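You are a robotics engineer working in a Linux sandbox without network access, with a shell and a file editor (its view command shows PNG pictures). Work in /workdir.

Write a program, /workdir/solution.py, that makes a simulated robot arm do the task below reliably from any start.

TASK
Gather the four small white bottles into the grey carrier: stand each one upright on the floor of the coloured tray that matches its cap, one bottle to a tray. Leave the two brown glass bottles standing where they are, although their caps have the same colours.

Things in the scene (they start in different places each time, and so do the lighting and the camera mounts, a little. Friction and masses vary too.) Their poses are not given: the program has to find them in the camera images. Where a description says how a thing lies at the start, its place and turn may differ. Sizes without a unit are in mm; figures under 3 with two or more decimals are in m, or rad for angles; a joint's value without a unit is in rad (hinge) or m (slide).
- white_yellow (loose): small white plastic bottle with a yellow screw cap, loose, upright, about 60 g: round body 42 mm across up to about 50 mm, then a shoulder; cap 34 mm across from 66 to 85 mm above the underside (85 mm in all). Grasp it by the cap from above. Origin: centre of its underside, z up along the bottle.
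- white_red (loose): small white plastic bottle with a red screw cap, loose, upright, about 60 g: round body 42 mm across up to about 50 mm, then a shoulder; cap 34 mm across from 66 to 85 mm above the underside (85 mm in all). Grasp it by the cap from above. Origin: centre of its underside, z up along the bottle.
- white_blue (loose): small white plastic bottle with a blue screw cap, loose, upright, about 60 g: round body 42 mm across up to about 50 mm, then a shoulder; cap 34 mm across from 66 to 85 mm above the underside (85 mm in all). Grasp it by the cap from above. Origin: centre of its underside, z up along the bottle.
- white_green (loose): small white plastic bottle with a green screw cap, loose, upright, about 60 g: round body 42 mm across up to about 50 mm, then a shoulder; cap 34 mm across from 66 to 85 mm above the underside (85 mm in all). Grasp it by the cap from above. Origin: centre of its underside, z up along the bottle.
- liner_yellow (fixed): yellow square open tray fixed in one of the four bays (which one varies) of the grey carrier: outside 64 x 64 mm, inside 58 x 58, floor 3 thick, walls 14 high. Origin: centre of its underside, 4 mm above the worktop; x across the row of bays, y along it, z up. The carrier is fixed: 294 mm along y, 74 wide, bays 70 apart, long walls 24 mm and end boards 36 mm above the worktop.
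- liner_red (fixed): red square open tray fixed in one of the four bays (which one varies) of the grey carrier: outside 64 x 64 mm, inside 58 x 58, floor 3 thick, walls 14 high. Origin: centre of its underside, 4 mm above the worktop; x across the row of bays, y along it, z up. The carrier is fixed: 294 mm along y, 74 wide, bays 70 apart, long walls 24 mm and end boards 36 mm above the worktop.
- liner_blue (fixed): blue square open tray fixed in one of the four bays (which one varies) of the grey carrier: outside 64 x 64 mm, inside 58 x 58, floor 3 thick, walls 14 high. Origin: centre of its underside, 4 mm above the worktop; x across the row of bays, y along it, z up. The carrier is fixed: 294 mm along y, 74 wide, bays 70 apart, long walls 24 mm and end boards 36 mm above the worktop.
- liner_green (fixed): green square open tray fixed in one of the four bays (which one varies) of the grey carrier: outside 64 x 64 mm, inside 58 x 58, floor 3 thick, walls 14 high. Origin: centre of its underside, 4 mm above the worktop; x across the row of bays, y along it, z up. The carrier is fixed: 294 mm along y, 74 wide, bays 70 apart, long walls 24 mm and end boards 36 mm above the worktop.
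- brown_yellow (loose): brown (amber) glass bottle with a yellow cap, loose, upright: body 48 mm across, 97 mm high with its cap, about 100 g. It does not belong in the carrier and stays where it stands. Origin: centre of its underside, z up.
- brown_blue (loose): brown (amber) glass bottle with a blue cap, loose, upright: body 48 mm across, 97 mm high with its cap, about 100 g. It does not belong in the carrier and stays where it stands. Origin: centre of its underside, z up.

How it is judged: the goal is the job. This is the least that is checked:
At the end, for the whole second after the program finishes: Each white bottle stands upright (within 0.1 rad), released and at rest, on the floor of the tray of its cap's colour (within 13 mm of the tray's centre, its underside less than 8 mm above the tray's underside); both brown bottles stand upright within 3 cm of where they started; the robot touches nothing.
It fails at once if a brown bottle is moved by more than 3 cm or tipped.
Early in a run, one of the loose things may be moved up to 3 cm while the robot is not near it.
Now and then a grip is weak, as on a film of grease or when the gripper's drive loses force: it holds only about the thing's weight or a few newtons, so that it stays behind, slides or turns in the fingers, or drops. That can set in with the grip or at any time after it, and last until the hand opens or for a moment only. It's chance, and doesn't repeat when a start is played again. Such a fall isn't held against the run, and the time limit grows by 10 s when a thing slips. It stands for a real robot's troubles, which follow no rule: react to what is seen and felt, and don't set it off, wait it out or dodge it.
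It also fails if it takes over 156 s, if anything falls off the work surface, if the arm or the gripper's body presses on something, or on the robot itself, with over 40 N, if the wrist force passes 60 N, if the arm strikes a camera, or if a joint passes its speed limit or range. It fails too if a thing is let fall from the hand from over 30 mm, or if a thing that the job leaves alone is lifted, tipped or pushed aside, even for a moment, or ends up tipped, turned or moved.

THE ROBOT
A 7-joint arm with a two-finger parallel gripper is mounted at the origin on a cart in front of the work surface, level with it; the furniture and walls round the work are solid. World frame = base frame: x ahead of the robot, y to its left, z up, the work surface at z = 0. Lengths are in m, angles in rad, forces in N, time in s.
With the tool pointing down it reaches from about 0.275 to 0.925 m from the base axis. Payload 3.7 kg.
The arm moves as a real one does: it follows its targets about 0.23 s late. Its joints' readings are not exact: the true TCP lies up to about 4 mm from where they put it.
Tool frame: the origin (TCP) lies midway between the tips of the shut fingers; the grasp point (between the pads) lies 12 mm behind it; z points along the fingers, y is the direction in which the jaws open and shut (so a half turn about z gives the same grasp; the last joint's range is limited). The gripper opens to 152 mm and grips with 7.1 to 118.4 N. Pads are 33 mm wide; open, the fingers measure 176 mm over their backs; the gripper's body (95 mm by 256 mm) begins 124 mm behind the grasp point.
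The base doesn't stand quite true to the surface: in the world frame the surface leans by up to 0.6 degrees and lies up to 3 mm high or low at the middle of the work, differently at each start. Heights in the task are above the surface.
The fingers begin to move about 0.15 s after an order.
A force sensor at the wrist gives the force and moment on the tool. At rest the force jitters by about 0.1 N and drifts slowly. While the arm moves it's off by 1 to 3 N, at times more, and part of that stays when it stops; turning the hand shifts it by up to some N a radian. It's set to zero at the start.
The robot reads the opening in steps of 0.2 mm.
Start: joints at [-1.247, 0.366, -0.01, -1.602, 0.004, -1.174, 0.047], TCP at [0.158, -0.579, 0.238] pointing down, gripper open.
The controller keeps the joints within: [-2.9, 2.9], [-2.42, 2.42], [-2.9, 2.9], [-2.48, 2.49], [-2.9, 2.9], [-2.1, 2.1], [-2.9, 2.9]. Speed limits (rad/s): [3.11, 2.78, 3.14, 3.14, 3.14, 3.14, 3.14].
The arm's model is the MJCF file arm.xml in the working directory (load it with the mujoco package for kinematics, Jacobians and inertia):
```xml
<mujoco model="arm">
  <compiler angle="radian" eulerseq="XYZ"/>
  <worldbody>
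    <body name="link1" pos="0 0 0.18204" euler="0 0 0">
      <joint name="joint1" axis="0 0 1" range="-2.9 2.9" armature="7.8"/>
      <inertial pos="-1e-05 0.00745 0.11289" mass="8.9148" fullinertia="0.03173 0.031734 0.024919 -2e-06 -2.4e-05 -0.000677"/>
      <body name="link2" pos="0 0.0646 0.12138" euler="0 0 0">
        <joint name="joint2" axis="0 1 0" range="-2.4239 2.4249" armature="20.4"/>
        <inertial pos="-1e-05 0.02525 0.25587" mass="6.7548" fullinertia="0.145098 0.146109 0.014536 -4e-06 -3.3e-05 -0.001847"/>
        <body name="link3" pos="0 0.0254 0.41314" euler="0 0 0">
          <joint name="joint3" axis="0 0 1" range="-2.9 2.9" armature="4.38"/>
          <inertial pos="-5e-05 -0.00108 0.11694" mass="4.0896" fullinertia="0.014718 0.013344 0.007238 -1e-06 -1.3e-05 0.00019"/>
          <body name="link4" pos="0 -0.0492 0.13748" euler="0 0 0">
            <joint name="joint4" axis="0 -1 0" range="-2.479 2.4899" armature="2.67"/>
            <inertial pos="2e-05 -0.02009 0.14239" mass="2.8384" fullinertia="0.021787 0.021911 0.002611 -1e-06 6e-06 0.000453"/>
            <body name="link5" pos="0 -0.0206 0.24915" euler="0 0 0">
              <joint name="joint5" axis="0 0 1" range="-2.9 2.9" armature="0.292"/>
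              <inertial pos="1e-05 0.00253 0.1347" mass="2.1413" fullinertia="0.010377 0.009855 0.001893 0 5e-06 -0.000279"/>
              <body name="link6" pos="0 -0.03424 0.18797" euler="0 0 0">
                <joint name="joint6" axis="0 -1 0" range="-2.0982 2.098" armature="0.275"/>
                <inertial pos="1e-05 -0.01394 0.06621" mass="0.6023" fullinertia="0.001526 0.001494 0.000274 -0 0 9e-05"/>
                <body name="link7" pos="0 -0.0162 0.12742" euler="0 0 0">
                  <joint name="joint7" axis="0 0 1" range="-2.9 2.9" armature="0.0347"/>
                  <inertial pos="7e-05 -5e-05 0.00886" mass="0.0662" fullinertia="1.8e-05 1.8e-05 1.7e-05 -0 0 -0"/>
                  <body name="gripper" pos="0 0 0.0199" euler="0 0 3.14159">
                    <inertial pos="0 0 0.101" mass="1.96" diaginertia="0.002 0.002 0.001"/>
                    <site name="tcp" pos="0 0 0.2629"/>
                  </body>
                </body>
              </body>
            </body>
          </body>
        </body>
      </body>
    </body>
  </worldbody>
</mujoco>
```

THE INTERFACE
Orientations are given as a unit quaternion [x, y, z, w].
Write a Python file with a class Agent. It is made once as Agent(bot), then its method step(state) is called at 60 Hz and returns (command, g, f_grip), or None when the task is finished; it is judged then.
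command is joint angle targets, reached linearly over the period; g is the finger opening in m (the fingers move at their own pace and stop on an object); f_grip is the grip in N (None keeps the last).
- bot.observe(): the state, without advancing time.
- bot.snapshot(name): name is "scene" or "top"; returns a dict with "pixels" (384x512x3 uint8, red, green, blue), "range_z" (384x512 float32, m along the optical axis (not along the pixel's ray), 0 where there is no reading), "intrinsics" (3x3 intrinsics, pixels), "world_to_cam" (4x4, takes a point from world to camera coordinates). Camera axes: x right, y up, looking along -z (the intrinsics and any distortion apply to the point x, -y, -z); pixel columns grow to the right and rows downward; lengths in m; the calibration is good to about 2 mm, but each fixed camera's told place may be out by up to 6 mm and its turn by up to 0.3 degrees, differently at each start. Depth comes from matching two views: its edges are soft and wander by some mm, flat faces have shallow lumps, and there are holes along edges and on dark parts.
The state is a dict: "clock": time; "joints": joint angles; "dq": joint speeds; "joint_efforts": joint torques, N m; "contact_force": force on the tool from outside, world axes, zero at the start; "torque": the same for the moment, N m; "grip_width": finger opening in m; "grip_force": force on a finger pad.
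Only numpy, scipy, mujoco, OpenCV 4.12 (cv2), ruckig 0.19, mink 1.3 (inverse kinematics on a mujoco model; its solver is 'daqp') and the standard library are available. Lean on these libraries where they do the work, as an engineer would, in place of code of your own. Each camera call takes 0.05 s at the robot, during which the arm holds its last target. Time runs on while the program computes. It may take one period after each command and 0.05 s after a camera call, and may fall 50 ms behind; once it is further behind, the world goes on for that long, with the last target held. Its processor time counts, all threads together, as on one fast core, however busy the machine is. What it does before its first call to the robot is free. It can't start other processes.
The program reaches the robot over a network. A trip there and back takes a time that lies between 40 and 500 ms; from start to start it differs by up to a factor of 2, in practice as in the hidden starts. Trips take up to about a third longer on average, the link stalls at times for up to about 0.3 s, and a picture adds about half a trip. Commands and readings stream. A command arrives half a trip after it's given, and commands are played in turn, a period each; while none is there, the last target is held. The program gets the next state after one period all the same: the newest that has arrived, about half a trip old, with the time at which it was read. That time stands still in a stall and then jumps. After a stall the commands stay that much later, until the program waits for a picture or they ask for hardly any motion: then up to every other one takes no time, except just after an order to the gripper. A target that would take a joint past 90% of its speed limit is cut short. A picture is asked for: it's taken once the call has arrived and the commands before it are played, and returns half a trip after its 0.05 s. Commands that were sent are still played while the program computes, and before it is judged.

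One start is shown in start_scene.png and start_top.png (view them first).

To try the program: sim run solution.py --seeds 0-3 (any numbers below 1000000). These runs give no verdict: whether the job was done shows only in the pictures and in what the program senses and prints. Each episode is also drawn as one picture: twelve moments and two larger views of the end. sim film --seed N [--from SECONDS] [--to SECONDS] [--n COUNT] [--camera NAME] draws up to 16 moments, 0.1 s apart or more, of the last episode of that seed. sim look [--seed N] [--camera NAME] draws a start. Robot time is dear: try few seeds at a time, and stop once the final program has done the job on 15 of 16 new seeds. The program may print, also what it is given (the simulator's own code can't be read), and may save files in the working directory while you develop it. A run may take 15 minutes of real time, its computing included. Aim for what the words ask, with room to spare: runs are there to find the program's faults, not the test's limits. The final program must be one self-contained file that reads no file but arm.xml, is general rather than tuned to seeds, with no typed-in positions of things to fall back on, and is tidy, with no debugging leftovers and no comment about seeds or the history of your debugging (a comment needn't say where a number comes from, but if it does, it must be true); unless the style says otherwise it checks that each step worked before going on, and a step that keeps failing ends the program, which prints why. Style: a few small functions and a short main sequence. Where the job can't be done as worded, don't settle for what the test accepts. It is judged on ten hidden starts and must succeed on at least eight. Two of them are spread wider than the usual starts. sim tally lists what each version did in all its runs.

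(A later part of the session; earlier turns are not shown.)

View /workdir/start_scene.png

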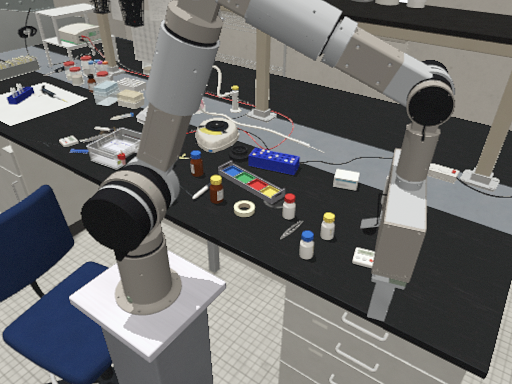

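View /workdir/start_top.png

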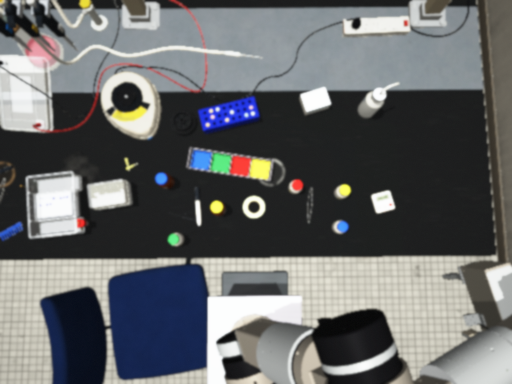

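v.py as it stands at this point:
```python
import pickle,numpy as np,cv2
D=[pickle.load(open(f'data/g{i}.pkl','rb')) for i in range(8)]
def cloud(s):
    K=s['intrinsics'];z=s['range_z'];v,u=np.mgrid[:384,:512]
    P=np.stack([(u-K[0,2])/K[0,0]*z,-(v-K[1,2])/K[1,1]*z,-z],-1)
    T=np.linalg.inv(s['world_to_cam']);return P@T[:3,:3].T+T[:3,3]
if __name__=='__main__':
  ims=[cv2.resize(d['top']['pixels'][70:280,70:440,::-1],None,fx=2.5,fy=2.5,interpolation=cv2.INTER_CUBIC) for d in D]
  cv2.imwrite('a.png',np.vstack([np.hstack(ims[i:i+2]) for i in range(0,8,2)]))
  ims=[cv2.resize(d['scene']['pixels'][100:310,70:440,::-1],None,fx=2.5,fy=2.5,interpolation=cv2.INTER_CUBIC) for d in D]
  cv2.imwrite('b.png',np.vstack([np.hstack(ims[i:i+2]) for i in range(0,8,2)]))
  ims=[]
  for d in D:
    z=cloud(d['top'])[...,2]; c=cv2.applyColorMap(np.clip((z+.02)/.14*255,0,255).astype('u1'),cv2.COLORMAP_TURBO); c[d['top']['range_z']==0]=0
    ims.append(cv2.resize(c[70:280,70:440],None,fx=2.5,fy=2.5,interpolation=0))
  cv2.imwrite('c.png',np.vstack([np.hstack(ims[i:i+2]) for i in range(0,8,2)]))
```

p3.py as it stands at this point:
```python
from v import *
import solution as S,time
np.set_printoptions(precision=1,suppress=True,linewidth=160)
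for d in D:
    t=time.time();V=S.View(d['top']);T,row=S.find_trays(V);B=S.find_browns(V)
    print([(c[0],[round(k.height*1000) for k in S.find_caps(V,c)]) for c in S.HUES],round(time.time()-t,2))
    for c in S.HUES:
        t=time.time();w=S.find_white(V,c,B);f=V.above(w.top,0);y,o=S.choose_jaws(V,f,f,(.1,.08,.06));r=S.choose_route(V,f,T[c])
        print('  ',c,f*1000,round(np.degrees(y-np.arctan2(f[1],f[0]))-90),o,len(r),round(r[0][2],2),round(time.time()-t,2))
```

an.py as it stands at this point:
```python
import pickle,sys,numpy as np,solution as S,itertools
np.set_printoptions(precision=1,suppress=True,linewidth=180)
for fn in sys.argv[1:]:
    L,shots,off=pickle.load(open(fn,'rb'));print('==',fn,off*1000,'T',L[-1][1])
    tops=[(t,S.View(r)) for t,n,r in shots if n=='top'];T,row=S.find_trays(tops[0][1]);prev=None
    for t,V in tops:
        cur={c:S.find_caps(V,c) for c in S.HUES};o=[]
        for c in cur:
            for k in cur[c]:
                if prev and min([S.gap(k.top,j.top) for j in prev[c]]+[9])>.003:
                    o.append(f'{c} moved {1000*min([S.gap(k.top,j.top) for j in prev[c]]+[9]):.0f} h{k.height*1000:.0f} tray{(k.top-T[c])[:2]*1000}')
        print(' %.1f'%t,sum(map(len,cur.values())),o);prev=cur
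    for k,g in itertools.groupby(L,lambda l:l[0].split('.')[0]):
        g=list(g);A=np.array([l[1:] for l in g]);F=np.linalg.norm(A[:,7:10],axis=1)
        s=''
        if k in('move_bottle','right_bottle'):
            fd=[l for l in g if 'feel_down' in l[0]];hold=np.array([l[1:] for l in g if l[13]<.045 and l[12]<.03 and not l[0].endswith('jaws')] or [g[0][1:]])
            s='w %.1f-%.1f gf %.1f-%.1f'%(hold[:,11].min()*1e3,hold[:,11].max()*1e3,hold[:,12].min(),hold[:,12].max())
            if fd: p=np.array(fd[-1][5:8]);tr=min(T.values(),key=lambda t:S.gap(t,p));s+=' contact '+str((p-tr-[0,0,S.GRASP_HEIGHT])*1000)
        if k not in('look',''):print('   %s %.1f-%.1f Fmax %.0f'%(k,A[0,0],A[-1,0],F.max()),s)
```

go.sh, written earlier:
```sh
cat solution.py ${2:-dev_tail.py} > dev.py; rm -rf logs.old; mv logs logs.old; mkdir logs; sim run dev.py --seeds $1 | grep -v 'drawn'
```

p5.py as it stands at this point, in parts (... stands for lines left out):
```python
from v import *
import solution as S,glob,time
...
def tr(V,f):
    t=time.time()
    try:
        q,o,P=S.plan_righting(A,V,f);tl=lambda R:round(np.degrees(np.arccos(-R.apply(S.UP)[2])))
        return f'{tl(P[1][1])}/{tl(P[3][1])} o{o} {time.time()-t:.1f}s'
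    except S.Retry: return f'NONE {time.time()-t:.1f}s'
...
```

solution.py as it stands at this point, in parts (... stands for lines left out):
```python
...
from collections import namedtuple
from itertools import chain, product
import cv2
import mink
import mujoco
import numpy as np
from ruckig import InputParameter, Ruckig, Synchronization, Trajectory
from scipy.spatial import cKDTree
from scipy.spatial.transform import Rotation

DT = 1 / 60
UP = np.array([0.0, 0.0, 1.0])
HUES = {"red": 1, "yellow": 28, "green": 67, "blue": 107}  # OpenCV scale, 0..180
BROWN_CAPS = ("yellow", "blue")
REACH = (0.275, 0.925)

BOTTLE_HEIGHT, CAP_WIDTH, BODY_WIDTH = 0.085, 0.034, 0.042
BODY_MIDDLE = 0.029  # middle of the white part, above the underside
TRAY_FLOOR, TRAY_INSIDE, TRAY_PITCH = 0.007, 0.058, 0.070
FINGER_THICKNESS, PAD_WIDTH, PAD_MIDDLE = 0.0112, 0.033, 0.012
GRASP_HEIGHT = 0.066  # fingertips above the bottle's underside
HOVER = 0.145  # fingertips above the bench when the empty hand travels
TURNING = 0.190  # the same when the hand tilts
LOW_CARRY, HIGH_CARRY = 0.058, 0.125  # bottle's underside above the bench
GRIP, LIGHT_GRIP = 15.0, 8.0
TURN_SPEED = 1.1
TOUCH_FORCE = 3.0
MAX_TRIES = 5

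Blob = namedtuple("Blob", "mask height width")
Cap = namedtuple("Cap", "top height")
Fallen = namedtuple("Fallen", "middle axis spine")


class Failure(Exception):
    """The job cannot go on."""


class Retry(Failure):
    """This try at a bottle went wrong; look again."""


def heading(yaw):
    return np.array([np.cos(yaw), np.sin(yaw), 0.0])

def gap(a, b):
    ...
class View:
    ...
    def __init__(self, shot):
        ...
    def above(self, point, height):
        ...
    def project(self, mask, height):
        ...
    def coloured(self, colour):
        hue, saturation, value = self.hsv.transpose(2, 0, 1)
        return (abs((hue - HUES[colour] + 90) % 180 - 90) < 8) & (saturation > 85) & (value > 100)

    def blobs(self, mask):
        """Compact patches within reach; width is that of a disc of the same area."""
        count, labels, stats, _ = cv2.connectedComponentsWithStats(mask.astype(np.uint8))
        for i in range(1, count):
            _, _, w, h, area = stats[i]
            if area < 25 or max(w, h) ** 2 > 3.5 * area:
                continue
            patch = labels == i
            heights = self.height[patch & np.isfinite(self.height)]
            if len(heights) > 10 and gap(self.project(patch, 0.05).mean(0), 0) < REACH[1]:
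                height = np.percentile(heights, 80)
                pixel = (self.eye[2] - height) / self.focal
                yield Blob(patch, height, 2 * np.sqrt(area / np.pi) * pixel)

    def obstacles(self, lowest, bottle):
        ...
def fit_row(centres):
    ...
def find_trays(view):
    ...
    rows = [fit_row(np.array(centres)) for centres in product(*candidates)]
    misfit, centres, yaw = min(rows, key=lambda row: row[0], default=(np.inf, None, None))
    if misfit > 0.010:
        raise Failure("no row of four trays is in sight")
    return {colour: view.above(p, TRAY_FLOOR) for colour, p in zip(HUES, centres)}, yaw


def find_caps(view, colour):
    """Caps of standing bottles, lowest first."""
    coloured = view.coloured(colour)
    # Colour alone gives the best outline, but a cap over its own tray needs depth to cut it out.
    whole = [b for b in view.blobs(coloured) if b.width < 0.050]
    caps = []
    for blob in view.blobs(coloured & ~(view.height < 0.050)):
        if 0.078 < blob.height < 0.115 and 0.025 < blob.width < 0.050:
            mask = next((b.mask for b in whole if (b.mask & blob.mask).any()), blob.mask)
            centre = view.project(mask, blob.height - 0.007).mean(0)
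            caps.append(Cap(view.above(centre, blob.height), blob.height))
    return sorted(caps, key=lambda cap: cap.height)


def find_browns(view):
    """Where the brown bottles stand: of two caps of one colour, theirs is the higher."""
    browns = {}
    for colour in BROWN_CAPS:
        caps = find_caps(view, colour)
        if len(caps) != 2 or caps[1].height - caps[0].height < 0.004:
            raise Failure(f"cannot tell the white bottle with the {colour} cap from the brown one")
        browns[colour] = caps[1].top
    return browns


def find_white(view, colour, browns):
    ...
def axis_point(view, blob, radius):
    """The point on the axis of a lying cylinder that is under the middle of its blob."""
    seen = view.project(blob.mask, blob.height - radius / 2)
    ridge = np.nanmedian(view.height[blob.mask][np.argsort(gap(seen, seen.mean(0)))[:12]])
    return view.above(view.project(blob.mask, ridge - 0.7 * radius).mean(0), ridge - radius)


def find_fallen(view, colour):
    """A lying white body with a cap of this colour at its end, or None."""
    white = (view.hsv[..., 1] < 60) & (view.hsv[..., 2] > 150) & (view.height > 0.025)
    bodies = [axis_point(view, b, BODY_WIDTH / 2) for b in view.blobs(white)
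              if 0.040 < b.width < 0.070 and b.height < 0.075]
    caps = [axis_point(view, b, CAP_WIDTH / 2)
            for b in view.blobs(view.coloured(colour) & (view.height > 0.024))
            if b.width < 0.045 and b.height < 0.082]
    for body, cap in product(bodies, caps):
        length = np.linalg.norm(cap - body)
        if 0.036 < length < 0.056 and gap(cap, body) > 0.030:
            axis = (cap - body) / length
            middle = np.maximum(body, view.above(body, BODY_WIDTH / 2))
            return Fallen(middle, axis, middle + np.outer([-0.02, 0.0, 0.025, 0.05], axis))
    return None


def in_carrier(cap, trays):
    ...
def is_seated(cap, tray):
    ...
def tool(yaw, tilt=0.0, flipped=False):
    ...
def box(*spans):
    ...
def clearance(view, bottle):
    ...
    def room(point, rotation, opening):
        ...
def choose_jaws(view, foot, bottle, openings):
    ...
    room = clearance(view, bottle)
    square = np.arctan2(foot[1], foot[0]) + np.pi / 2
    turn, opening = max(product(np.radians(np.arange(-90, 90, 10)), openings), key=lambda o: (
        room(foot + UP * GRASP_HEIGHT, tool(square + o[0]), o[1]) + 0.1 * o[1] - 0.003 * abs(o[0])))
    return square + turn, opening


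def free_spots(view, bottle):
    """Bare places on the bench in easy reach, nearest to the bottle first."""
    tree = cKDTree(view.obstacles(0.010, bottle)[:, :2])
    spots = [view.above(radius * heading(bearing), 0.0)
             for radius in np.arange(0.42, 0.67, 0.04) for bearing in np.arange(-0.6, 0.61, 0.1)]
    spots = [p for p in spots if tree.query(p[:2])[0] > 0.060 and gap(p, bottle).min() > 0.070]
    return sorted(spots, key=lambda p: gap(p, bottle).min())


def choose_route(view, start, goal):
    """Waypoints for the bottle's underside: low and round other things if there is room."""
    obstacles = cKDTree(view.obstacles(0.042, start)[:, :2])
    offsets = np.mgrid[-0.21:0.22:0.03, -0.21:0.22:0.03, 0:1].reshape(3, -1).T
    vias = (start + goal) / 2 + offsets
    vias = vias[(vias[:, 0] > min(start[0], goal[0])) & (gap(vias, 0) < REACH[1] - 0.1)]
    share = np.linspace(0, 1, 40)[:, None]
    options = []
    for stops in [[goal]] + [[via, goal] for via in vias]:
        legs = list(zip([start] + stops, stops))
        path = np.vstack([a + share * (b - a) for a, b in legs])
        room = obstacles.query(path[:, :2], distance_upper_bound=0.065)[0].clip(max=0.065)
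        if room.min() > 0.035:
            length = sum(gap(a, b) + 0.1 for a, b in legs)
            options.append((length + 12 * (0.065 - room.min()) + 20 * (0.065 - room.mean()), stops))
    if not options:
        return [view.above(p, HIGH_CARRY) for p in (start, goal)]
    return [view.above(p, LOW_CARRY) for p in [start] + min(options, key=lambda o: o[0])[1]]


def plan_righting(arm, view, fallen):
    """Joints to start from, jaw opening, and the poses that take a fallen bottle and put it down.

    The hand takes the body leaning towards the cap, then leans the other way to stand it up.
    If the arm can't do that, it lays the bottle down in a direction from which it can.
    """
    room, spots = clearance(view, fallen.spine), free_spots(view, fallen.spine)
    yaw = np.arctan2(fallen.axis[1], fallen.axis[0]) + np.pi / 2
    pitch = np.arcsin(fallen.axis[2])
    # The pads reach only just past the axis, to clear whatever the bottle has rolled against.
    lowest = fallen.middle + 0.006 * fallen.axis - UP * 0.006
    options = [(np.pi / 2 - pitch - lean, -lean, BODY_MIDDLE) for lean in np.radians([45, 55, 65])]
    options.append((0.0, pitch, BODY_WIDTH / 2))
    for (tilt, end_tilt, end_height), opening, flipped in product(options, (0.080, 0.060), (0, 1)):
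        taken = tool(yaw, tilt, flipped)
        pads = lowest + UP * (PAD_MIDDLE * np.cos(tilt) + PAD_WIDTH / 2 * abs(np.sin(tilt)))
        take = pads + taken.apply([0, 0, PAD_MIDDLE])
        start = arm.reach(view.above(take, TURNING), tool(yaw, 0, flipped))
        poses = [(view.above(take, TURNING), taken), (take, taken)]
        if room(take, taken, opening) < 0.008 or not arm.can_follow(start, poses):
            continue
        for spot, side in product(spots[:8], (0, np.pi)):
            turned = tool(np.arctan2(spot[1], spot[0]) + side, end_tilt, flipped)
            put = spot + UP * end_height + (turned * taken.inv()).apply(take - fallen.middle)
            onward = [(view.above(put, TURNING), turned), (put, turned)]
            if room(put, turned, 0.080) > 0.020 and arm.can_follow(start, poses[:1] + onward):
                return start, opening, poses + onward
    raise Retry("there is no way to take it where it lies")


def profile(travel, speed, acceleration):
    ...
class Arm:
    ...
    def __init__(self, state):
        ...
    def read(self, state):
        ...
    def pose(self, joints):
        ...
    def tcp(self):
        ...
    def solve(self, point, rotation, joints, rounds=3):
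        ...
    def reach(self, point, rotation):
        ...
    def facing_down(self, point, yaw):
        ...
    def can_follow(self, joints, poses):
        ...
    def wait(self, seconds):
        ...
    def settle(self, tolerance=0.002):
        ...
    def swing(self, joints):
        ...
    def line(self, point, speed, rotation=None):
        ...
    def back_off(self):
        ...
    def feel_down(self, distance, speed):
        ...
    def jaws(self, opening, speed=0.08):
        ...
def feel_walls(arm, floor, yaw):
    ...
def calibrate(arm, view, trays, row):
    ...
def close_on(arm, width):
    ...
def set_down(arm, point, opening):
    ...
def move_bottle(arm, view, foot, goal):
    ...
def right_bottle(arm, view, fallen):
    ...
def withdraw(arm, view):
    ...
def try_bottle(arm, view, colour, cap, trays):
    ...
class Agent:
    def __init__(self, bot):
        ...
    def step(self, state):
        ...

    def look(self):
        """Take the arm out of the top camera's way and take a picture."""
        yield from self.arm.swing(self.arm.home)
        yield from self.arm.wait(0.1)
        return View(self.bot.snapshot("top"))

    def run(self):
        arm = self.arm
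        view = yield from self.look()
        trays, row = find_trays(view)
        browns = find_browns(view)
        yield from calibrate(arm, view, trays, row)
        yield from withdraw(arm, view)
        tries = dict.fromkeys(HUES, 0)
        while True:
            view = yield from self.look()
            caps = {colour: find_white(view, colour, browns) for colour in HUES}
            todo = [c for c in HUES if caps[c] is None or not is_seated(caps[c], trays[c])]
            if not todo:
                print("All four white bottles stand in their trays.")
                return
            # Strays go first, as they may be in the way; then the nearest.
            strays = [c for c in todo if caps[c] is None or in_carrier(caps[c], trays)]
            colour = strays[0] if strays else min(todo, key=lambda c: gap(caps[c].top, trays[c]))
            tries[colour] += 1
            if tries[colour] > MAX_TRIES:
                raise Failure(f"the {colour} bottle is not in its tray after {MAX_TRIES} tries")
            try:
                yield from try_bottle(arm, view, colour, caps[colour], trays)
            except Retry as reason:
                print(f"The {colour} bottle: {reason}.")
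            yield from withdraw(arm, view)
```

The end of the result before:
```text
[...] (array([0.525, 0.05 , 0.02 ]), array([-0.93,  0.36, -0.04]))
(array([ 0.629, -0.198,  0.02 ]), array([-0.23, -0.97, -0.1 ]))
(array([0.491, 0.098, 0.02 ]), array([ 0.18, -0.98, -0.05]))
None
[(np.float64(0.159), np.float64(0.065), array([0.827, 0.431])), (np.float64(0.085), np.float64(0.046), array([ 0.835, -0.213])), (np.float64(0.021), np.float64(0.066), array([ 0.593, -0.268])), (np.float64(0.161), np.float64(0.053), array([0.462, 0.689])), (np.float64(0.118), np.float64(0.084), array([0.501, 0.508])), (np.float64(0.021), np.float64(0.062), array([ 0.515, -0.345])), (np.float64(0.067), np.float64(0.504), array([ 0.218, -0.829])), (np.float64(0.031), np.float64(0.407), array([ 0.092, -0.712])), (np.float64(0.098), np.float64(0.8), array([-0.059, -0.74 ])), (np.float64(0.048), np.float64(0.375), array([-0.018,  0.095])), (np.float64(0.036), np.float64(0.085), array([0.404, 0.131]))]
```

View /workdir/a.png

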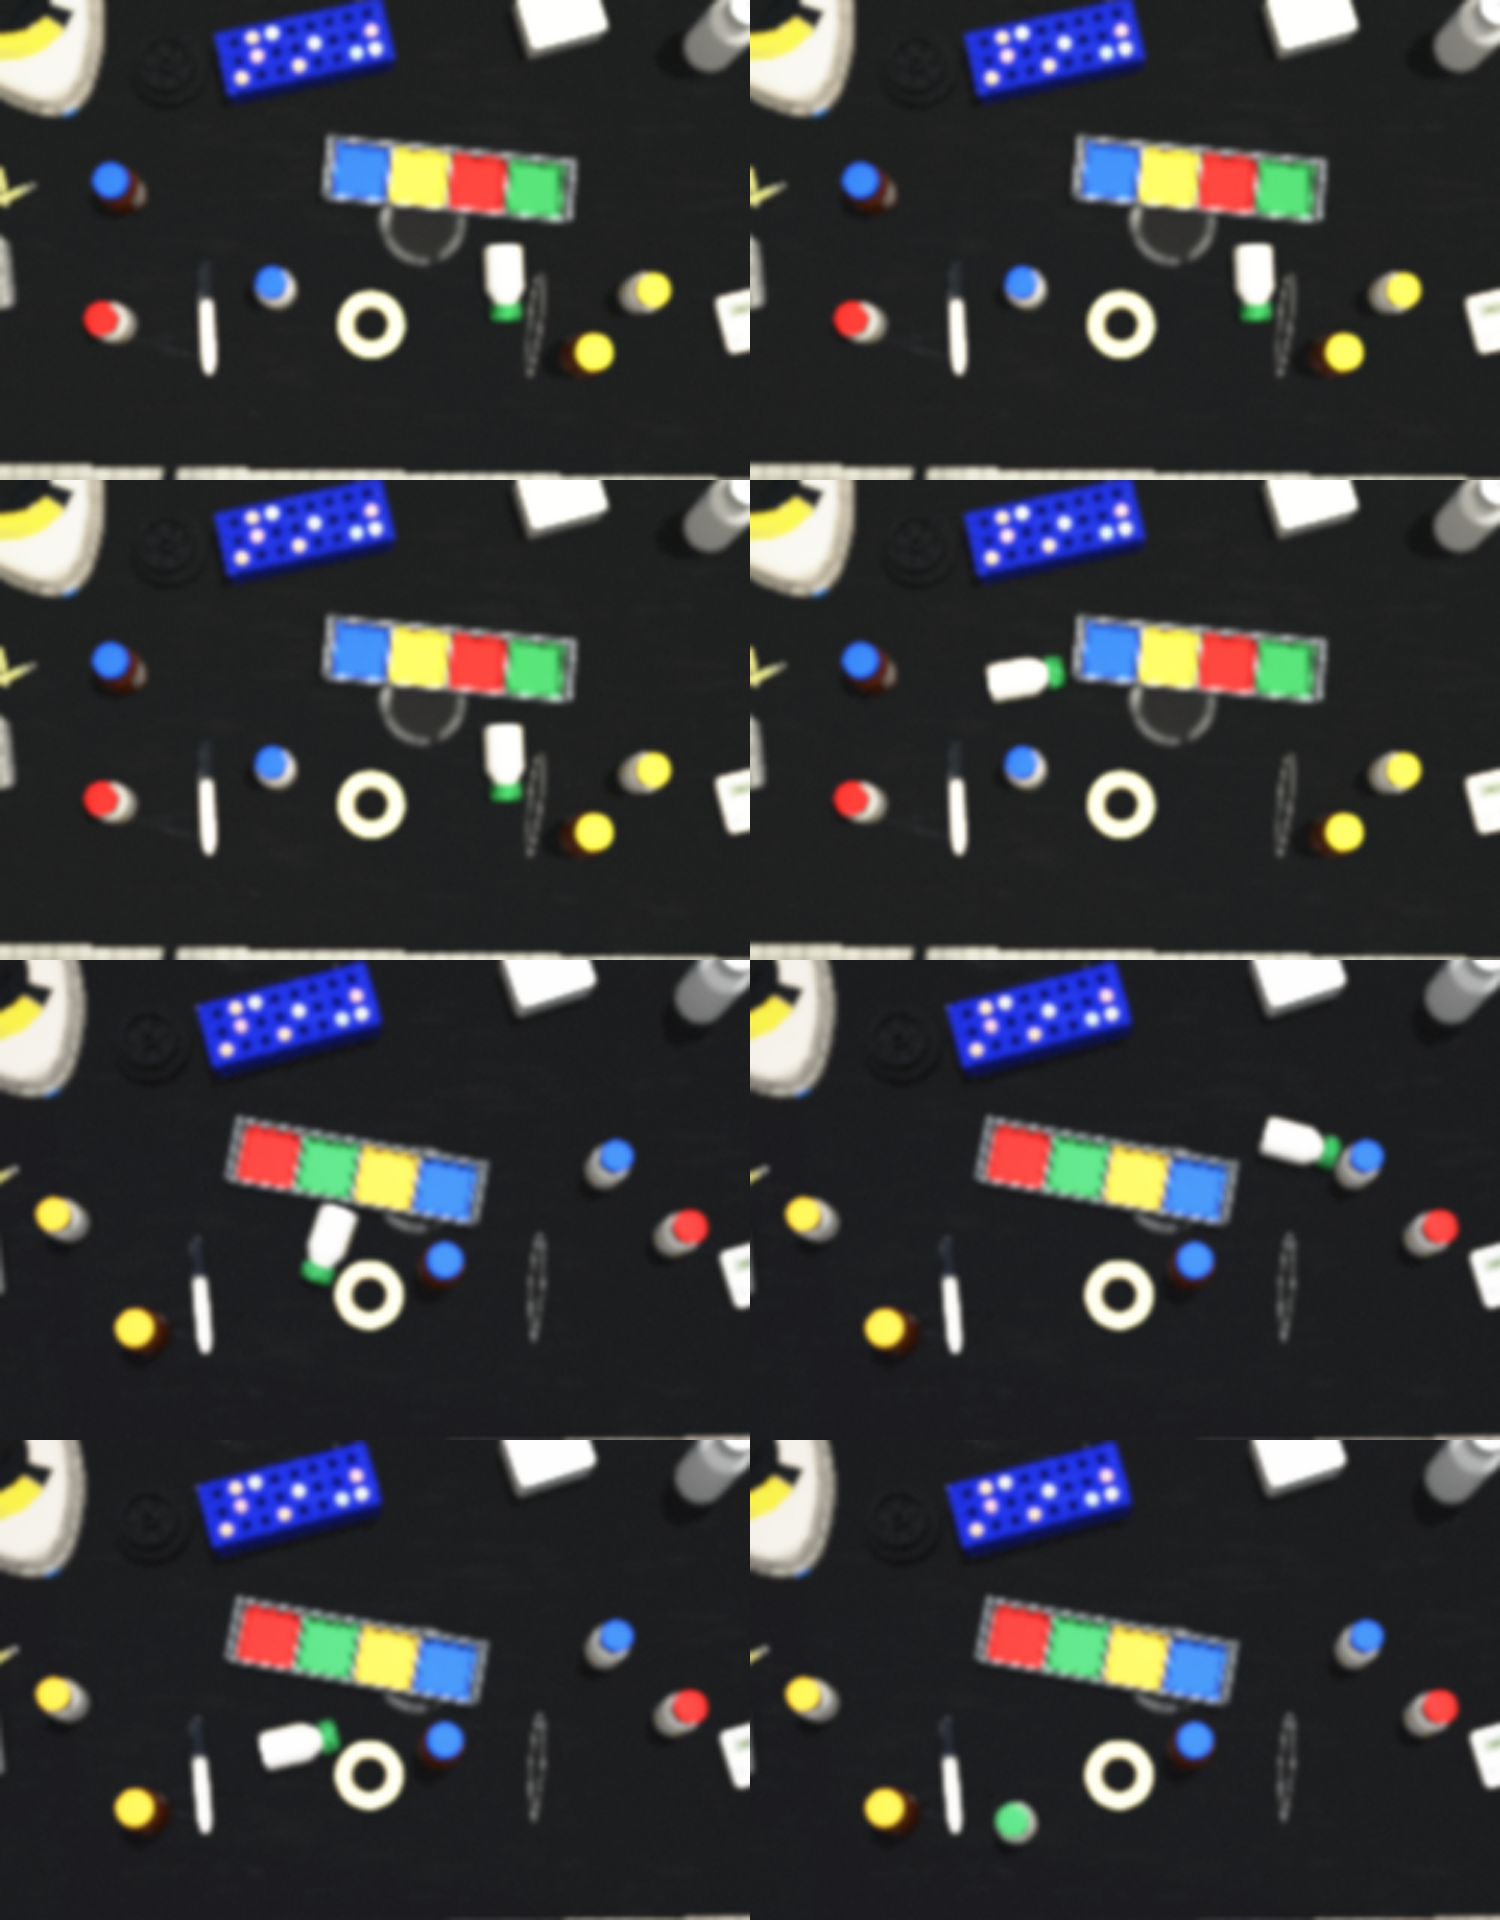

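```bash
cd /workdir; python - <<'E'
s=open('solution.py').read()
def between(a,b,new):
    global s
    i=s.index(a);j=s.index(b,i) if b else len(s);s=s[:i]+new+s[j:]
def rep(a,b):
    global s
    assert s.count(a)==1,a
    s=s.replace(a,b)
rep("if area < 25 or max(w, h) ** 2 > 3.5 * area","if area < 12 or max(w, h) ** 2 > 4.5 * area")
rep("len(heights) > 10","len(heights) > 6")
between("def find_caps","def find_browns",'''def cap_blobs(view, colour, lowest):
    """Cap-sized patches of a colour that are higher than `lowest`."""
    coloured = view.coloured(colour)
    # Colour alone gives the best outline, but a cap over its own tray needs depth to cut it out.
    whole = [b for b in view.blobs(coloured) if b.width < 0.050]
    for blob in view.blobs(coloured & ~(view.height < lowest)):
        if blob.width < 0.050:
            outline = next((b for b in whole if (b.mask & blob.mask).any()), blob)
            yield outline._replace(height=blob.height)


def find_caps(view, colour):
    """Caps of standing bottles, lowest first."""
    caps = [Cap(view.above(view.project(b.mask, b.height - 0.007).mean(0), b.height), b.height)
            for b in cap_blobs(view, colour, 0.050) if 0.078 < b.height < 0.115 and b.width > 0.025]
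    return sorted(caps, key=lambda cap: cap.height)


''')
between("    caps = [axis_point","    for body, cap in",'''    caps = [axis_point(view, b, CAP_WIDTH / 2) for b in cap_blobs(view, colour, 0.022)
            if b.width > 0.016 and b.height < 0.082]
''')
rep("tree.query(p[:2])[0] > 0.060","tree.query(p[:2])[0] > 0.068")
rep('''product(spots[:8], (0, np.pi)):
            turned = tool(np.arctan2(spot[1], spot[0]) + side, end_tilt, flipped)
''','''product(spots[:12], (0, np.pi)):
            end_yaw = np.arctan2(spot[1], spot[0]) + side
            turned = tool(end_yaw, end_tilt, flipped)
''')
rep('''            if room(put, turned, 0.080) > 0.020 and arm.can_follow(start, poses[:1] + onward):
''','''            needed = [turned] if end_height == BODY_MIDDLE else [turned, tool(end_yaw, np.pi / 4)]
            if (min(room(put, rotation, 0.080) for rotation in needed) > 0.020
                    and arm.can_follow(start, poses[:1] + onward)):
''')
rep("MAX_TRIES = 5","MAX_TRIES = 6")
open('solution.py','w').write(s)
E
cat > p6.py <<'E'
from v import *
import solution as S,glob,time
np.set_printoptions(precision=2,suppress=True,linewidth=160)
A=S.Arm(D[0]['st'])
def tr(V,f):
    t=time.time()
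    try:
        q,o,P=S.plan_righting(A,V,f);tl=lambda R:round(np.degrees(np.arccos(-R.apply(S.UP)[2])))
        return f'{tl(P[1][1])}/{tl(P[3][1])} o{o} {P[3][0][:2]} {time.time()-t:.1f}s'
    except S.Retry: return f'NONE {time.time()-t:.1f}s'
for fn in sorted(glob.glob('keep/*')+glob.glob('logs.old/*')+['s23.pkl']):
  print(fn)
  for i,V in enumerate([S.View(r) for t,n,r in pickle.load(open(fn,'rb'))[1] if n=='top']):
    n=sum(len(S.find_caps(V,c)) for c in S.HUES);F=[S.find_fallen(V,c) for c in S.HUES];F=[f for f in F if f]
    if n+len(F)!=6:print('  BAD',i,n,len(F))
    for f in F: print('  ',i,f.middle,f.axis,len(S.free_spots(V,f.spine)),tr(V,f))
E
python p6.py
```

```text
keep/8216331340.pkl
/workdir/p6.py:8: RuntimeWarning: invalid value encountered in arccos
  q,o,P=S.plan_righting(A,V,f);tl=lambda R:round(np.degrees(np.arccos(-R.apply(S.UP)[2])))
Traceback (most recent call last):
  File "/workdir/p6.py", line 16, in <module>
    for f in F: print('  ',i,f.middle,f.axis,len(S.free_spots(V,f.spine)),tr(V,f))
                                                                          ~~^^^^^
  File "/workdir/p6.py", line 9, in tr
    return f'{tl(P[1][1])}/{tl(P[3][1])} o{o} {P[3][0][:2]} {time.time()-t:.1f}s'
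              ~~^^^^^^^^^
  File "/workdir/p6.py", line 8, in <lambda>
    q,o,P=S.plan_righting(A,V,f);tl=lambda R:round(np.degrees(np.arccos(-R.apply(S.UP)[2])))
                                             ~~~~~^^^^^^^^^^^^^^^^^^^^^^^^^^^^^^^^^^^^^^^^^^
ValueError: cannot convert float NaN to integer
```

```bash
cd /workdir; sed -i 's/np.arccos(-R.apply(S.UP)\[2\])/np.arccos(min(1,-R.apply(S.UP)[2]))/' p6.py; python p6.py
```

```text
keep/8216331340.pkl
   2 [ 0.52 -0.16  0.02] [-0.98 -0.13 -0.14] 2 0/8 o0.08 [0.65 0.12] 0.9s
   3 [ 0.52 -0.16  0.02] [-0.98 -0.13 -0.15] 3 34/65 o0.08 [0.35 0.24] 0.7s
   4 [ 0.52 -0.16  0.02] [-0.99 -0.1  -0.13] 1 0/7 o0.08 [0.34 0.24] 1.0s
   5 [ 0.52 -0.16  0.02] [-0.99 -0.14 -0.06] 2 0/3 o0.08 [0.65 0.12] 1.7s
   6 [0.6  0.13 0.02] [ 0.23 -0.97 -0.1 ] 4 51/45 o0.08 [ 0.52 -0.15] 0.5s
keep/8402325837.pkl
   2 [0.55 0.16 0.02] [ 0.09  1.   -0.05] 2 38/55 o0.08 [0.61 0.25] 0.6s
keep/8512479933.pkl
   2 [0.56 0.15 0.02] [ 0.99 -0.07 -0.08] 2 40/55 o0.06 [ 0.4  -0.13] 0.9s
   3 [0.51 0.28 0.02] [ 0.47 -0.88 -0.04] 4 27/65 o0.08 [0.38 0.26] 0.7s
keep/8576148704.pkl
   2 [0.52 0.05 0.02] [-0.94  0.34 -0.03] 0 NONE 1.4s
   3 [ 0.63 -0.2   0.02] [-0.24 -0.96 -0.13] 0 NONE 1.2s
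   4 [0.49 0.1  0.02] [ 0.21 -0.96 -0.17] 0 NONE 1.9s
logs.old/7827911831.pkl
   2 [0.52 0.17 0.02] [ 0.95  0.3  -0.08] 4 40/55 o0.08 [0.41 0.29] 0.6s
   3 [0.52 0.17 0.02] [ 0.94  0.33 -0.03] 3 37/55 o0.08 [ 0.4  -0.13] 0.7s
   4 [0.52 0.17 0.02] [ 0.95  0.3  -0.03] 3 37/55 o0.08 [ 0.46 -0.19] 0.5s
   5 [0.52 0.17 0.02] [ 0.96  0.26 -0.13] 7 0/8 o0.08 [ 0.37 -0.2 ] 3.5s
   6 [0.52 0.17 0.02] [ 0.95  0.29 -0.09] 9 40/55 o0.08 [0.61 0.12] 0.6s
logs.old/7947045291.pkl
   2 [ 0.51 -0.03  0.02] [-0.08  1.    0.03] 7 43/45 o0.08 [ 0.56 -0.17] 0.5s
logs.old/7969857851.pkl
   2 [0.64 0.02 0.04] [ 0.98 -0.18 -0.06] 6 0/4 o0.08 [0.4  0.12] 2.1s
   3 [ 0.41 -0.09  0.02] [-0.19 -0.98 -0.08] 2 49/45 o0.08 [ 0.37 -0.2 ] 0.3s
logs.old/7973298233.pkl
   2 [ 0.53 -0.17  0.02] [-0.73  0.66 -0.16] 1 0/9 o0.08 [0.65 0.12] 0.7s
   3 [ 0.55 -0.38  0.02] [-0.57 -0.82  0.01] 3 45/45 o0.08 [ 0.48 -0.32] 0.3s
s23.pkl
   2 [ 0.63 -0.04  0.04] [-0.25 -0.92 -0.32] 6 64/45 o0.08 [ 0.37 -0.2 ] 0.3s
   3 [0.64 0.   0.04] [-0.02 -1.    0.03] 6 44/45 o0.08 [0.61 0.12] 0.3s
   4 [0.64 0.   0.03] [-0.03 -1.    0.08] 8 40/45 o0.08 [0.61 0.12] 0.3s
   5 [0.64 0.   0.03] [-0.03 -1.    0.07] 2 41/45 o0.08 [ 0.4  -0.12] 0.3s
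   6 [0.64 0.   0.03] [-0.03 -1.    0.05] 6 42/45 o0.08 [0.61 0.12] 0.4s
```

```bash
cd /workdir; python - <<'E'
s=open('solution.py').read()
def between(a,b,new):
    global s
    i=s.index(a);j=s.index(b,i) if b else len(s);s=s[:i]+new+s[j:]
def rep(a,b):
    global s
    assert s.count(a)==1,a
    s=s.replace(a,b)
between("def free_spots","def choose_route",'''def free_spots(view, bottle):
    """Bare places on the bench in easy reach, nearest to the bottle first."""
    spots = np.array([view.above(radius * heading(bearing), 0.0) for radius, bearing
                      in product(np.arange(0.42, 0.72, 0.03), np.arange(-0.6, 0.61, 0.06))])
    # The bench is dark, so brightness shows the things that are too flat for the depth image.
    taken = (abs(view.height) > 0.010) | (view.hsv[..., 2] > 110)
    room = cKDTree(view.project(taken & ~(view.height > 0.010), 0.0)[:, :2]).query(spots[:, :2], [5])[0]
    return room

''')
between("def free_spots","def choose_route",'''def free_spots(view, near):
    """Bare places on the bench in easy reach, nearest first."""
    # The bench is dark, so brightness shows the things that are too flat for the depth image.
    things = view.points[(view.height > 0.010) | (view.hsv[..., 2] > 110) & (view.height > -0.010)]
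    tree = cKDTree(things[:, :2])
    spots = [view.above(radius * heading(bearing), 0.0) for radius, bearing
             in product(np.arange(0.42, 0.72, 0.03), np.arange(-0.6, 0.61, 0.06))]
    spots = [p for p in spots if len(tree.query_ball_point(p[:2], 0.062)) < 5]
    return sorted(spots, key=lambda p: gap(p, near))


''')
rep("free_spots(view, fallen.spine)","free_spots(view, fallen.middle)")
rep("product(spots[:12], (0","product(spots[:30], (0")
rep('''    return view.above(view.project(blob.mask, ridge - 0.7 * radius).mean(0), ridge - radius)
''','''    centre = view.project(blob.mask, ridge - 0.7 * radius).mean(0)
    return view.above(centre, max(ridge - radius, BODY_WIDTH / 2))
''')
rep('''            middle = np.maximum(body, view.above(body, BODY_WIDTH / 2))
            return Fallen(middle, axis, middle + np''','''            return Fallen(body, axis, body + np''')
open('solution.py','w').write(s)
E
sed -i 's/free_spots(V,f.spine)/free_spots(V,f.middle)/' p6.py; python p6.py
```

```text
keep/8216331340.pkl
   2 [ 0.52 -0.16  0.02] [-0.99 -0.13 -0.01] 17 35/55 o0.08 [ 0.4  -0.12] 0.6s
   3 [ 0.52 -0.16  0.02] [-0.99 -0.13 -0.01] 16 35/55 o0.08 [ 0.4  -0.12] 0.7s
   4 [ 0.52 -0.16  0.02] [-0.99 -0.11 -0.01] 17 35/55 o0.08 [ 0.4  -0.12] 0.7s
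   5 [ 0.52 -0.16  0.02] [-0.99 -0.14 -0.01] 18 35/55 o0.08 [ 0.4  -0.12] 0.6s
   6 [0.6  0.13 0.02] [ 0.23 -0.97  0.  ] 23 45/45 o0.08 [0.41 0.11] 0.6s
keep/8402325837.pkl
   2 [0.55 0.16 0.02] [ 0.09  1.   -0.01] 32 36/55 o0.08 [0.64 0.15] 0.6s
keep/8512479933.pkl
   2 [0.56 0.15 0.02] [ 1.   -0.07  0.01] 34 45/45 o0.06 [0.54 0.06] 0.5s
   3 [0.51 0.28 0.02] [ 0.47 -0.88  0.01] 28 35/55 o0.08 [0.39 0.27] 0.6s
keep/8576148704.pkl
   2 [0.52 0.05 0.02] [-0.94  0.34 -0.01] 30 0/0 o0.08 [ 0.68 -0.09] 1.5s
   3 [ 0.63 -0.2   0.02] [-0.24 -0.97 -0.01] 32 35/55 o0.08 [0.4  0.12] 2.1s
   4 [0.49 0.1  0.02] [ 0.22 -0.98 -0.  ] 40 45/45 o0.08 [ 0.4  -0.13] 1.2s
logs.old/7827911831.pkl
   2 [0.52 0.17 0.02] [0.95 0.3  0.  ] 35 45/45 o0.08 [0.54 0.06] 0.5s
   3 [0.52 0.17 0.02] [0.94 0.33 0.01] 32 35/55 o0.08 [0.54 0.06] 0.6s
   4 [0.52 0.17 0.02] [0.95 0.3  0.  ] 43 35/55 o0.08 [0.59 0.1 ] 0.5s
   5 [0.52 0.17 0.02] [ 0.97  0.26 -0.  ] 39 45/45 o0.08 [0.59 0.1 ] 0.4s
   6 [0.52 0.17 0.02] [0.96 0.3  0.  ] 38 45/45 o0.08 [0.59 0.1 ] 0.4s
logs.old/7947045291.pkl
   2 [ 0.51 -0.03  0.02] [-0.08  1.   -0.  ] 39 45/45 o0.08 [ 0.44 -0.11] 0.7s
logs.old/7969857851.pkl
   2 [0.64 0.02 0.04] [ 0.98 -0.18 -0.06] 48 0/4 o0.08 [0.54 0.07] 4.0s
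   3 [ 0.41 -0.09  0.02] [-0.19 -0.98 -0.01] 37 46/45 o0.08 [ 0.36 -0.21] 0.7s
logs.old/7973298233.pkl
   2 [ 0.53 -0.17  0.02] [-0.74  0.67  0.  ] 36 0/0 o0.08 [ 0.53 -0.27] 1.2s
   3 [ 0.55 -0.38  0.02] [-0.57 -0.82  0.01] 42 44/45 o0.08 [ 0.47 -0.32] 0.4s
s23.pkl
   2 [ 0.63 -0.04  0.04] [-0.25 -0.93 -0.28] 40 61/45 o0.08 [0.54 0.06] 0.5s
   3 [0.64 0.   0.04] [-0.02 -1.    0.03] 43 44/45 o0.08 [0.62 0.11] 0.5s
   4 [0.64 0.   0.03] [-0.03 -1.    0.08] 39 40/45 o0.08 [0.65 0.11] 0.5s
   5 [0.64 0.   0.03] [-0.03 -1.    0.07] 36 41/45 o0.08 [0.65 0.11] 0.5s
   6 [0.64 0.   0.03] [-0.03 -1.    0.05] 44 42/45 o0.08 [0.62 0.11] 0.5s
```

```bash
cd /workdir; python - <<'E'
s=open('solution.py').read()
def rep(a,b):
    global s
    assert s.count(a)==1,a
    s=s.replace(a,b)
rep('"blue": 107}','"blue": 105}');rep("- 90) < 8)","- 90) < 9)")
rep('''        if room.min() > 0.035:
''','''        from_ends = np.minimum(gap(path, start), gap(path, goal))
        if (room > np.minimum(0.035 + 0.3 * from_ends, 0.048)).all():
''')
rep('''    def run(self):
        arm = self.arm
        view = yield from self.look()
        trays, row = find_trays(view)
        browns = find_browns(view)
''','''    def survey(self):
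        """Find the trays and the brown bottles, with a fresh picture if one fails."""
        for tries_left in (2, 1, 0):
            view = yield from self.look()
            try:
                return view, *find_trays(view), find_browns(view)
            except Failure:
                if not tries_left:
                    raise

    def run(self):
        arm = self.arm
        view, trays, row, browns = yield from self.survey()
''')
rep('''class Retry(Failure):''','''class Retry(Failure):''')
open('solution.py','w').write(s)
E
python p3.py | awk '/^\[/{print} /^ /{printf "%s/%s ",$(NF-2),$(NF-1)}'; python p6.py | grep -c 'BAD\|NONE'; sed -n '195,330p' solution.py; awk 'length>104' solution.py; wc -l solution.py; sh go.sh 27,28,30,31 drop_tail.py; python an.py logs/* | grep -v 'withdraw'
```

```text
[('r', [85]), ('y', [87, 99]), ('g', [85]), ('b', [85, 97])] 0.3
2/0.06 2/0.06 3/0.06 2/0.06 [('r', [85]), ('y', [86, 97]), ('g', [84]), ('b', [85, 95])] 0.26
2/0.06 3/0.06 2/0.06 3/0.06 [('r', [85]), ('y', [84, 95]), ('g', [84]), ('b', [86, 97])] 0.21
2/0.06 2/0.06 2/0.06 3/0.06 [('r', [87]), ('y', [86, 95]), ('g', [86]), ('b', [86, 94])] 0.18
2/0.06 2/0.06 3/0.06 2/0.06 [('r', [84]), ('y', [83, 97]), ('g', [83]), ('b', [86, 96])] 0.21
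3/0.06 2/0.06 2/0.06 2/0.06 [('r', [88]), ('y', [84, 96]), ('g', [86]), ('b', [85, 96])] 0.2
2/0.06 2/0.06 3/0.06 2/0.06 [('r', [83]), ('y', [85, 97]), ('g', [84]), ('b', [85, 96])] 0.23
2/0.05 2/0.06 3/0.06 3/0.05 [('r', [84]), ('y', [85, 96]), ('g', [85]), ('b', [86, 100])] 0.17
3/0.06 2/0.06 2/0.05 2/0.06 0
    return None


def in_carrier(cap, trays):
    return min(gap(cap.top, tray) for tray in trays.values()) < 0.6 * TRAY_PITCH


def is_seated(cap, tray):
    return gap(cap.top, tray) < 0.009 and abs(cap.height - BOTTLE_HEIGHT - TRAY_FLOOR) < 0.006


# ---------------------------------------------------------------- planning

def tool(yaw, tilt=0.0, flipped=False):
    """Jaws moving along the heading `yaw`; fingers down, or tilted towards the left of it."""
    jaws = heading(yaw)
    down = Rotation.from_matrix(np.c_[np.cross(UP, jaws), jaws, -UP])
    return Rotation.from_rotvec(jaws * tilt) * down * Rotation.from_rotvec(UP * np.pi * flipped)


def box(*spans):
    """Points about 15 mm apart that fill a box."""
    sides = [np.linspace(a, b, 2 + int((b - a) / 0.015)) for a, b in spans]
    return np.stack(np.meshgrid(*sides), -1).reshape(-1, 3)


def clearance(view, bottle):
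    """A function giving the room round the hand at a pose, from all but the given bottle."""
    tops = view.obstacles(0.040, bottle)
    tree = cKDTree(np.vstack([tops - UP * depth for depth in np.arange(0, 0.07, 0.015)]))
    body = np.vstack([box((-0.033, 0.033), (-0.128, 0.128), (-0.265, -0.132)),
                      box((-0.066, -0.033), (-0.030, 0.030), (-0.265, -0.140))])

    def room(point, rotation, opening):
        half = opening / 2 + FINGER_THICKNESS
        fingers = box((-PAD_WIDTH / 2, PAD_WIDTH / 2), (-half, half), (-0.132, 0))
        fingers[:, 1] *= 1 - 0.1 * fingers[:, 2] / half  # they thicken towards the body
        hand = point + rotation.apply(np.vstack([fingers, body]))
        return min(tree.query(hand, distance_upper_bound=0.025)[0].min(), 0.025)
    return room


def choose_jaws(view, foot, bottle, openings):
    """Yaw and opening with the most room for the hand on a cap over `foot`.

    Jaws square to the line from the base are preferred, as the arm strays along that line.
    """
    room = clearance(view, bottle)
    square = np.arctan2(foot[1], foot[0]) + np.pi / 2
    turn, opening = max(product(np.radians(np.arange(-90, 90, 10)), openings), key=lambda o: (
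        room(foot + UP * GRASP_HEIGHT, tool(square + o[0]), o[1]) + 0.1 * o[1] - 0.003 * abs(o[0])))
    return square + turn, opening


def free_spots(view, near):
    """Bare places on the bench in easy reach, nearest first."""
    # The bench is dark, so brightness shows the things that are too flat for the depth image.
    things = view.points[(view.height > 0.010) | (view.hsv[..., 2] > 110) & (view.height > -0.010)]
    tree = cKDTree(things[:, :2])
    spots = [view.above(radius * heading(bearing), 0.0) for radius, bearing
             in product(np.arange(0.42, 0.72, 0.03), np.arange(-0.6, 0.61, 0.06))]
    spots = [p for p in spots if len(tree.query_ball_point(p[:2], 0.062)) < 5]
    return sorted(spots, key=lambda p: gap(p, near))


def choose_route(view, start, goal):
    """Waypoints for the bottle's underside: low and round other things if there is room."""
    obstacles = cKDTree(view.obstacles(0.042, start)[:, :2])
    offsets = np.mgrid[-0.21:0.22:0.03, -0.21:0.22:0.03, 0:1].reshape(3, -1).T
    vias = (start + goal) / 2 + offsets
    vias = vias[(vias[:, 0] > min(start[0], goal[0])) & (gap(vias, 0) < REACH[1] - 0.1)]
    share = np.linspace(0, 1, 40)[:, None]
    options = []
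    for stops in [[goal]] + [[via, goal] for via in vias]:
        legs = list(zip([start] + stops, stops))
        path = np.vstack([a + share * (b - a) for a, b in legs])
        room = obstacles.query(path[:, :2], distance_upper_bound=0.065)[0].clip(max=0.065)
        from_ends = np.minimum(gap(path, start), gap(path, goal))
        if (room > np.minimum(0.035 + 0.3 * from_ends, 0.048)).all():
            length = sum(gap(a, b) + 0.1 for a, b in legs)
            options.append((length + 12 * (0.065 - room.min()) + 20 * (0.065 - room.mean()), stops))
    if not options:
        return [view.above(p, HIGH_CARRY) for p in (start, goal)]
    return [view.above(p, LOW_CARRY) for p in [start] + min(options, key=lambda o: o[0])[1]]


def plan_righting(arm, view, fallen):
    """Joints to start from, jaw opening, and the poses that take a fallen bottle and put it down.

    The hand takes the body leaning towards the cap, then leans the other way to stand it up.
    If the arm can't do that, it lays the bottle down in a direction from which it can.
    """
    room, spots = clearance(view, fallen.spine), free_spots(view, fallen.middle)
    yaw = np.arctan2(fallen.axis[1], fallen.axis[0]) + np.pi / 2
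    pitch = np.arcsin(fallen.axis[2])
    # The pads reach only just past the axis, to clear whatever the bottle has rolled against.
    lowest = fallen.middle + 0.006 * fallen.axis - UP * 0.006
    options = [(np.pi / 2 - pitch - lean, -lean, BODY_MIDDLE) for lean in np.radians([45, 55, 65])]
    options.append((0.0, pitch, BODY_WIDTH / 2))
    for (tilt, end_tilt, end_height), opening, flipped in product(options, (0.080, 0.060), (0, 1)):
        taken = tool(yaw, tilt, flipped)
        pads = lowest + UP * (PAD_MIDDLE * np.cos(tilt) + PAD_WIDTH / 2 * abs(np.sin(tilt)))
        take = pads + taken.apply([0, 0, PAD_MIDDLE])
        start = arm.reach(view.above(take, TURNING), tool(yaw, 0, flipped))
        poses = [(view.above(take, TURNING), taken), (take, taken)]
        if room(take, taken, opening) < 0.008 or not arm.can_follow(start, poses):
            continue
        for spot, side in product(spots[:30], (0, np.pi)):
            end_yaw = np.arctan2(spot[1], spot[0]) + side
            turned = tool(end_yaw, end_tilt, flipped)
            put = spot + UP * end_height + (turned * taken.inv()).apply(take - fallen.middle)
            onward = [(view.above(put, TURNING), turned), (put, turned)]
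            needed = [turned] if end_height == BODY_MIDDLE else [turned, tool(end_yaw, np.pi / 4)]
            if (min(room(put, rotation, 0.080) for rotation in needed) > 0.020
                    and arm.can_follow(start, poses[:1] + onward)):
                return start, opening, poses + onward
    raise Retry("there is no way to take it where it lies")


def profile(travel, speed, acceleration):
    """Jerk-limited straight move from rest to rest, one sample per period."""
    n = len(travel)
    job, path = InputParameter(n), Trajectory(n)
    job.current_position, job.target_position = [0.0] * n, list(travel)
    job.max_velocity, job.max_acceleration = list(speed), list(acceleration)
    job.max_jerk, job.synchronization = [8 * a for a in acceleration], Synchronization.Phase
    Ruckig(n).calculate(job, path)
    for t in np.arange(0, path.duration, DT):
        yield np.array(path.at_time(min(t + DT, path.duration))[0])


# ---------------------------------------------------------------- moving

class Arm:
    """The current targets, and moves as generators that yield once per period."""

642 solution.py
seed 27: ran (114.29 s, 0.76 s of it while the program computed)
  peaks (forces smoothed over 0.04 s; joint_speed as a share of its limit): {'wrist_N': 18.97, 'joint_speed': 0.6}
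  printed:
    staged drop 0.04 26.3583
    The green bottle: it slipped from the fingers.
    The green bottle has fallen over.
    All four white bottles stand in their trays.
    logs/9279325226.pkl offset [-1.8  0.1 -0.8]
seed 28: ran (142.82 s, 1.17 s of it while the program computed)
  peaks (forces smoothed over 0.04 s; joint_speed as a share of its limit): {'wrist_N': 32.48, 'joint_speed': 0.62}
  printed:
    staged drop 0.059 25.975
    The green bottle: it slipped from the fingers.
    The green bottle has fallen over.
    The green bottle has fallen over.
    All four white bottles stand in their trays.
    logs/9352071359.pkl offset [ 2.1 -9.5  4.5]
seed 30: ran (115.39 s, 0.8 s of it while the program computed)
  peaks (forces smoothed over 0.04 s; joint_speed as a share of its limit): {'wrist_N': 25.67, 'joint_speed': 0.61}
  printed:
    staged drop 0.071 25.5417
    The green bottle: it slipped from the fingers.
    The green bottle has fallen over.
    All four white bottles stand in their trays.
    logs/9297877056.pkl offset [7.1 0.7 5.3]
seed 31: ran (40.02 s, 0.82 s of it while the program computed)
  peaks (forces smoothed over 0.04 s; joint_speed as a share of its limit): {'wrist_N': 35.17, 'joint_speed': 0.62}
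  printed:
    staged drop 0.068 30.15
    The blue bottle: it slipped from the fingers.
    The blue bottle has fallen over.
    The blue bottle: there is no way to take it where it lies.
    The blue bottle has fallen over.
    The blue bottle: there is no way to take it where it lies.
    The blue bottle has fallen over.
    The blue bottle: there is no way to take it where it lies.
    The blue bottle has fallen over.
    The blue bottle: there is no way to take it where it lies.
    The blue bottle has fallen over.
    The blue bottle: there is no way to take it where it lies.
    Giving up: the blue bottle is not in its tray after 6 tries.
    logs/9044371941.pkl offset [-3.3 -3.9 -8.4]
4 run
== logs/9044371941.pkl [-3.3 -3.9 -8.4] T 38.2333
 0.0 6 []
 22.6 6 ['blue moved 18 h85 tray[-153.9  222.2]']
 33.6 5 []
 34.6 5 []
 35.4 5 []
 36.4 5 []
 37.3 5 []
 38.2 5 []
   survey 0.0-0.0 Fmax 0 
   calibrate 0.0-19.9 Fmax 35 
   move_bottle 22.6-31.3 Fmax 6 w 0.5-29.1 gf 0.0-0.0
== logs/9279325226.pkl [-1.8  0.1 -0.8] T 112.5083
 0.0 6 []
 19.9 6 ['red moved 21 h83 tray[-178.8  429. ]']
 29.2 5 []
 51.7 6 ['green moved 9000 h84 tray[-111.3   35.5]']
 65.4 6 ['green moved 116 h90 tray[0.3 2.1]']
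 80.1 6 ['blue moved 172 h93 tray[-0.5  2. ]']
 95.4 6 ['yellow moved 288 h91 tray[-1.9  3.3]']
 112.5 6 ['red moved 466 h91 tray[ 0.4 -1. ]']
   survey 0.0-0.0 Fmax 0 
   calibrate 0.0-17.3 Fmax 23 
   move_bottle 19.9-27.2 Fmax 6 w 0.5-28.6 gf 0.0-0.0
   right_bottle 29.2-47.8 Fmax 13 w 20.0-27.7 gf 0.0-0.0 contact [-109.6   41.   -41. ]
   move_bottle 51.7-63.0 Fmax 18 w 80.0-80.0 gf 0.0-0.0 contact [-0.  -0.1 -0.2]
   move_bottle 65.4-77.5 Fmax 18 w 59.9-59.9 gf 0.0-0.0 contact [-0.   0.  -0.7]
   move_bottle 80.1-92.9 Fmax 19 w 59.9-59.9 gf 0.0-0.0 contact [0.  0.1 1.2]
   move_bottle 95.4-110.1 Fmax 19 w 59.9-59.9 gf 0.0-0.0 contact [ 0.  -0.  -2.2]
== logs/9297877056.pkl [7.1 0.7 5.3] T 113.6167
 0.0 6 []
 18.9 6 ['green moved 29 h89 tray[-201.4   41.1]']
 28.6 5 []
 52.4 6 ['green moved 9000 h86 tray[-170.4   14.2]']
 66.3 6 ['green moved 170 h92 tray[-0.6  2.7]']
 81.5 6 ['yellow moved 260 h91 tray[0.2 3.2]']
 97.6 6 ['blue moved 128 h89 tray[1.1 2.8]']
 113.6 6 ['red moved 437 h89 tray[-0.5  3.9]']
   survey 0.0-0.0 Fmax 0 
   calibrate 0.0-16.1 Fmax 26 
   move_bottle 18.9-26.5 Fmax 6 w 0.5-29.1 gf 0.0-0.0
   right_bottle 28.6-48.3 Fmax 17 w 20.0-29.1 gf 0.0-0.0 contact [-168.4   22.9  -40.3]
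   move_bottle 52.4-63.9 Fmax 18 w 80.0-80.0 gf 0.0-0.0 contact [0.  0.  0.2]
   move_bottle 66.3-79.1 Fmax 18 w 59.9-59.9 gf 0.0-0.0 contact [-0.   0.1  0.5]
   move_bottle 81.5-95.0 Fmax 17 w 59.9-59.9 gf 0.0-0.0 contact [0.  0.  3.3]
   move_bottle 97.6-111.0 Fmax 17 w 59.9-59.9 gf 0.0-0.0 contact [-0.  -0.1  0.9]
== logs/9352071359.pkl [ 2.1 -9.5  4.5] T 140.9333
 0.0 6 []
 19.4 6 ['red moved 18 h84 tray[-101.8 -475. ]']
 29.2 5 []
 52.9 5 []
 75.3 6 ['green moved 9000 h86 tray[  74.6 -180.5]']
 89.9 6 ['blue moved 90 h92 tray[-1.7  1.7]']
 105.3 6 ['green moved 197 h93 tray[-2.7  0.6]']
 123.3 6 ['yellow moved 329 h93 tray[0.5 0.8]']
 140.9 6 ['red moved 484 h92 tray[-4.6 -0.8]']
   survey 0.0-0.0 Fmax 0 
   calibrate 0.0-16.7 Fmax 34 
   move_bottle 19.4-26.9 Fmax 5 w 0.5-29.1 gf 0.0-0.0
   right_bottle 29.2-49.7 Fmax 16 w 20.0-29.1 gf 0.0-0.0 contact [-42.7 129.7 -58.3]
   right_bottle 52.9-71.3 Fmax 18 w 80.0-80.0 gf 0.0-0.0 contact [101.8 -33.8 -45.3]
   move_bottle 75.3-87.4 Fmax 18 w 80.0-80.0 gf 0.0-0.0 contact [ 0.   0.1 -0.3]
   move_bottle 89.9-102.8 Fmax 17 w 59.9-59.9 gf 0.0-0.0 contact [-0.   0.1  0.1]
   move_bottle 105.3-120.8 Fmax 19 w 59.9-59.9 gf 0.0-0.0 contact [-0.   0.1  0.1]
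   move_bottle 123.3-138.2 Fmax 19 w 59.9-59.9 gf 0.0-0.0 contact [-0.   0.1 -1. ]
```

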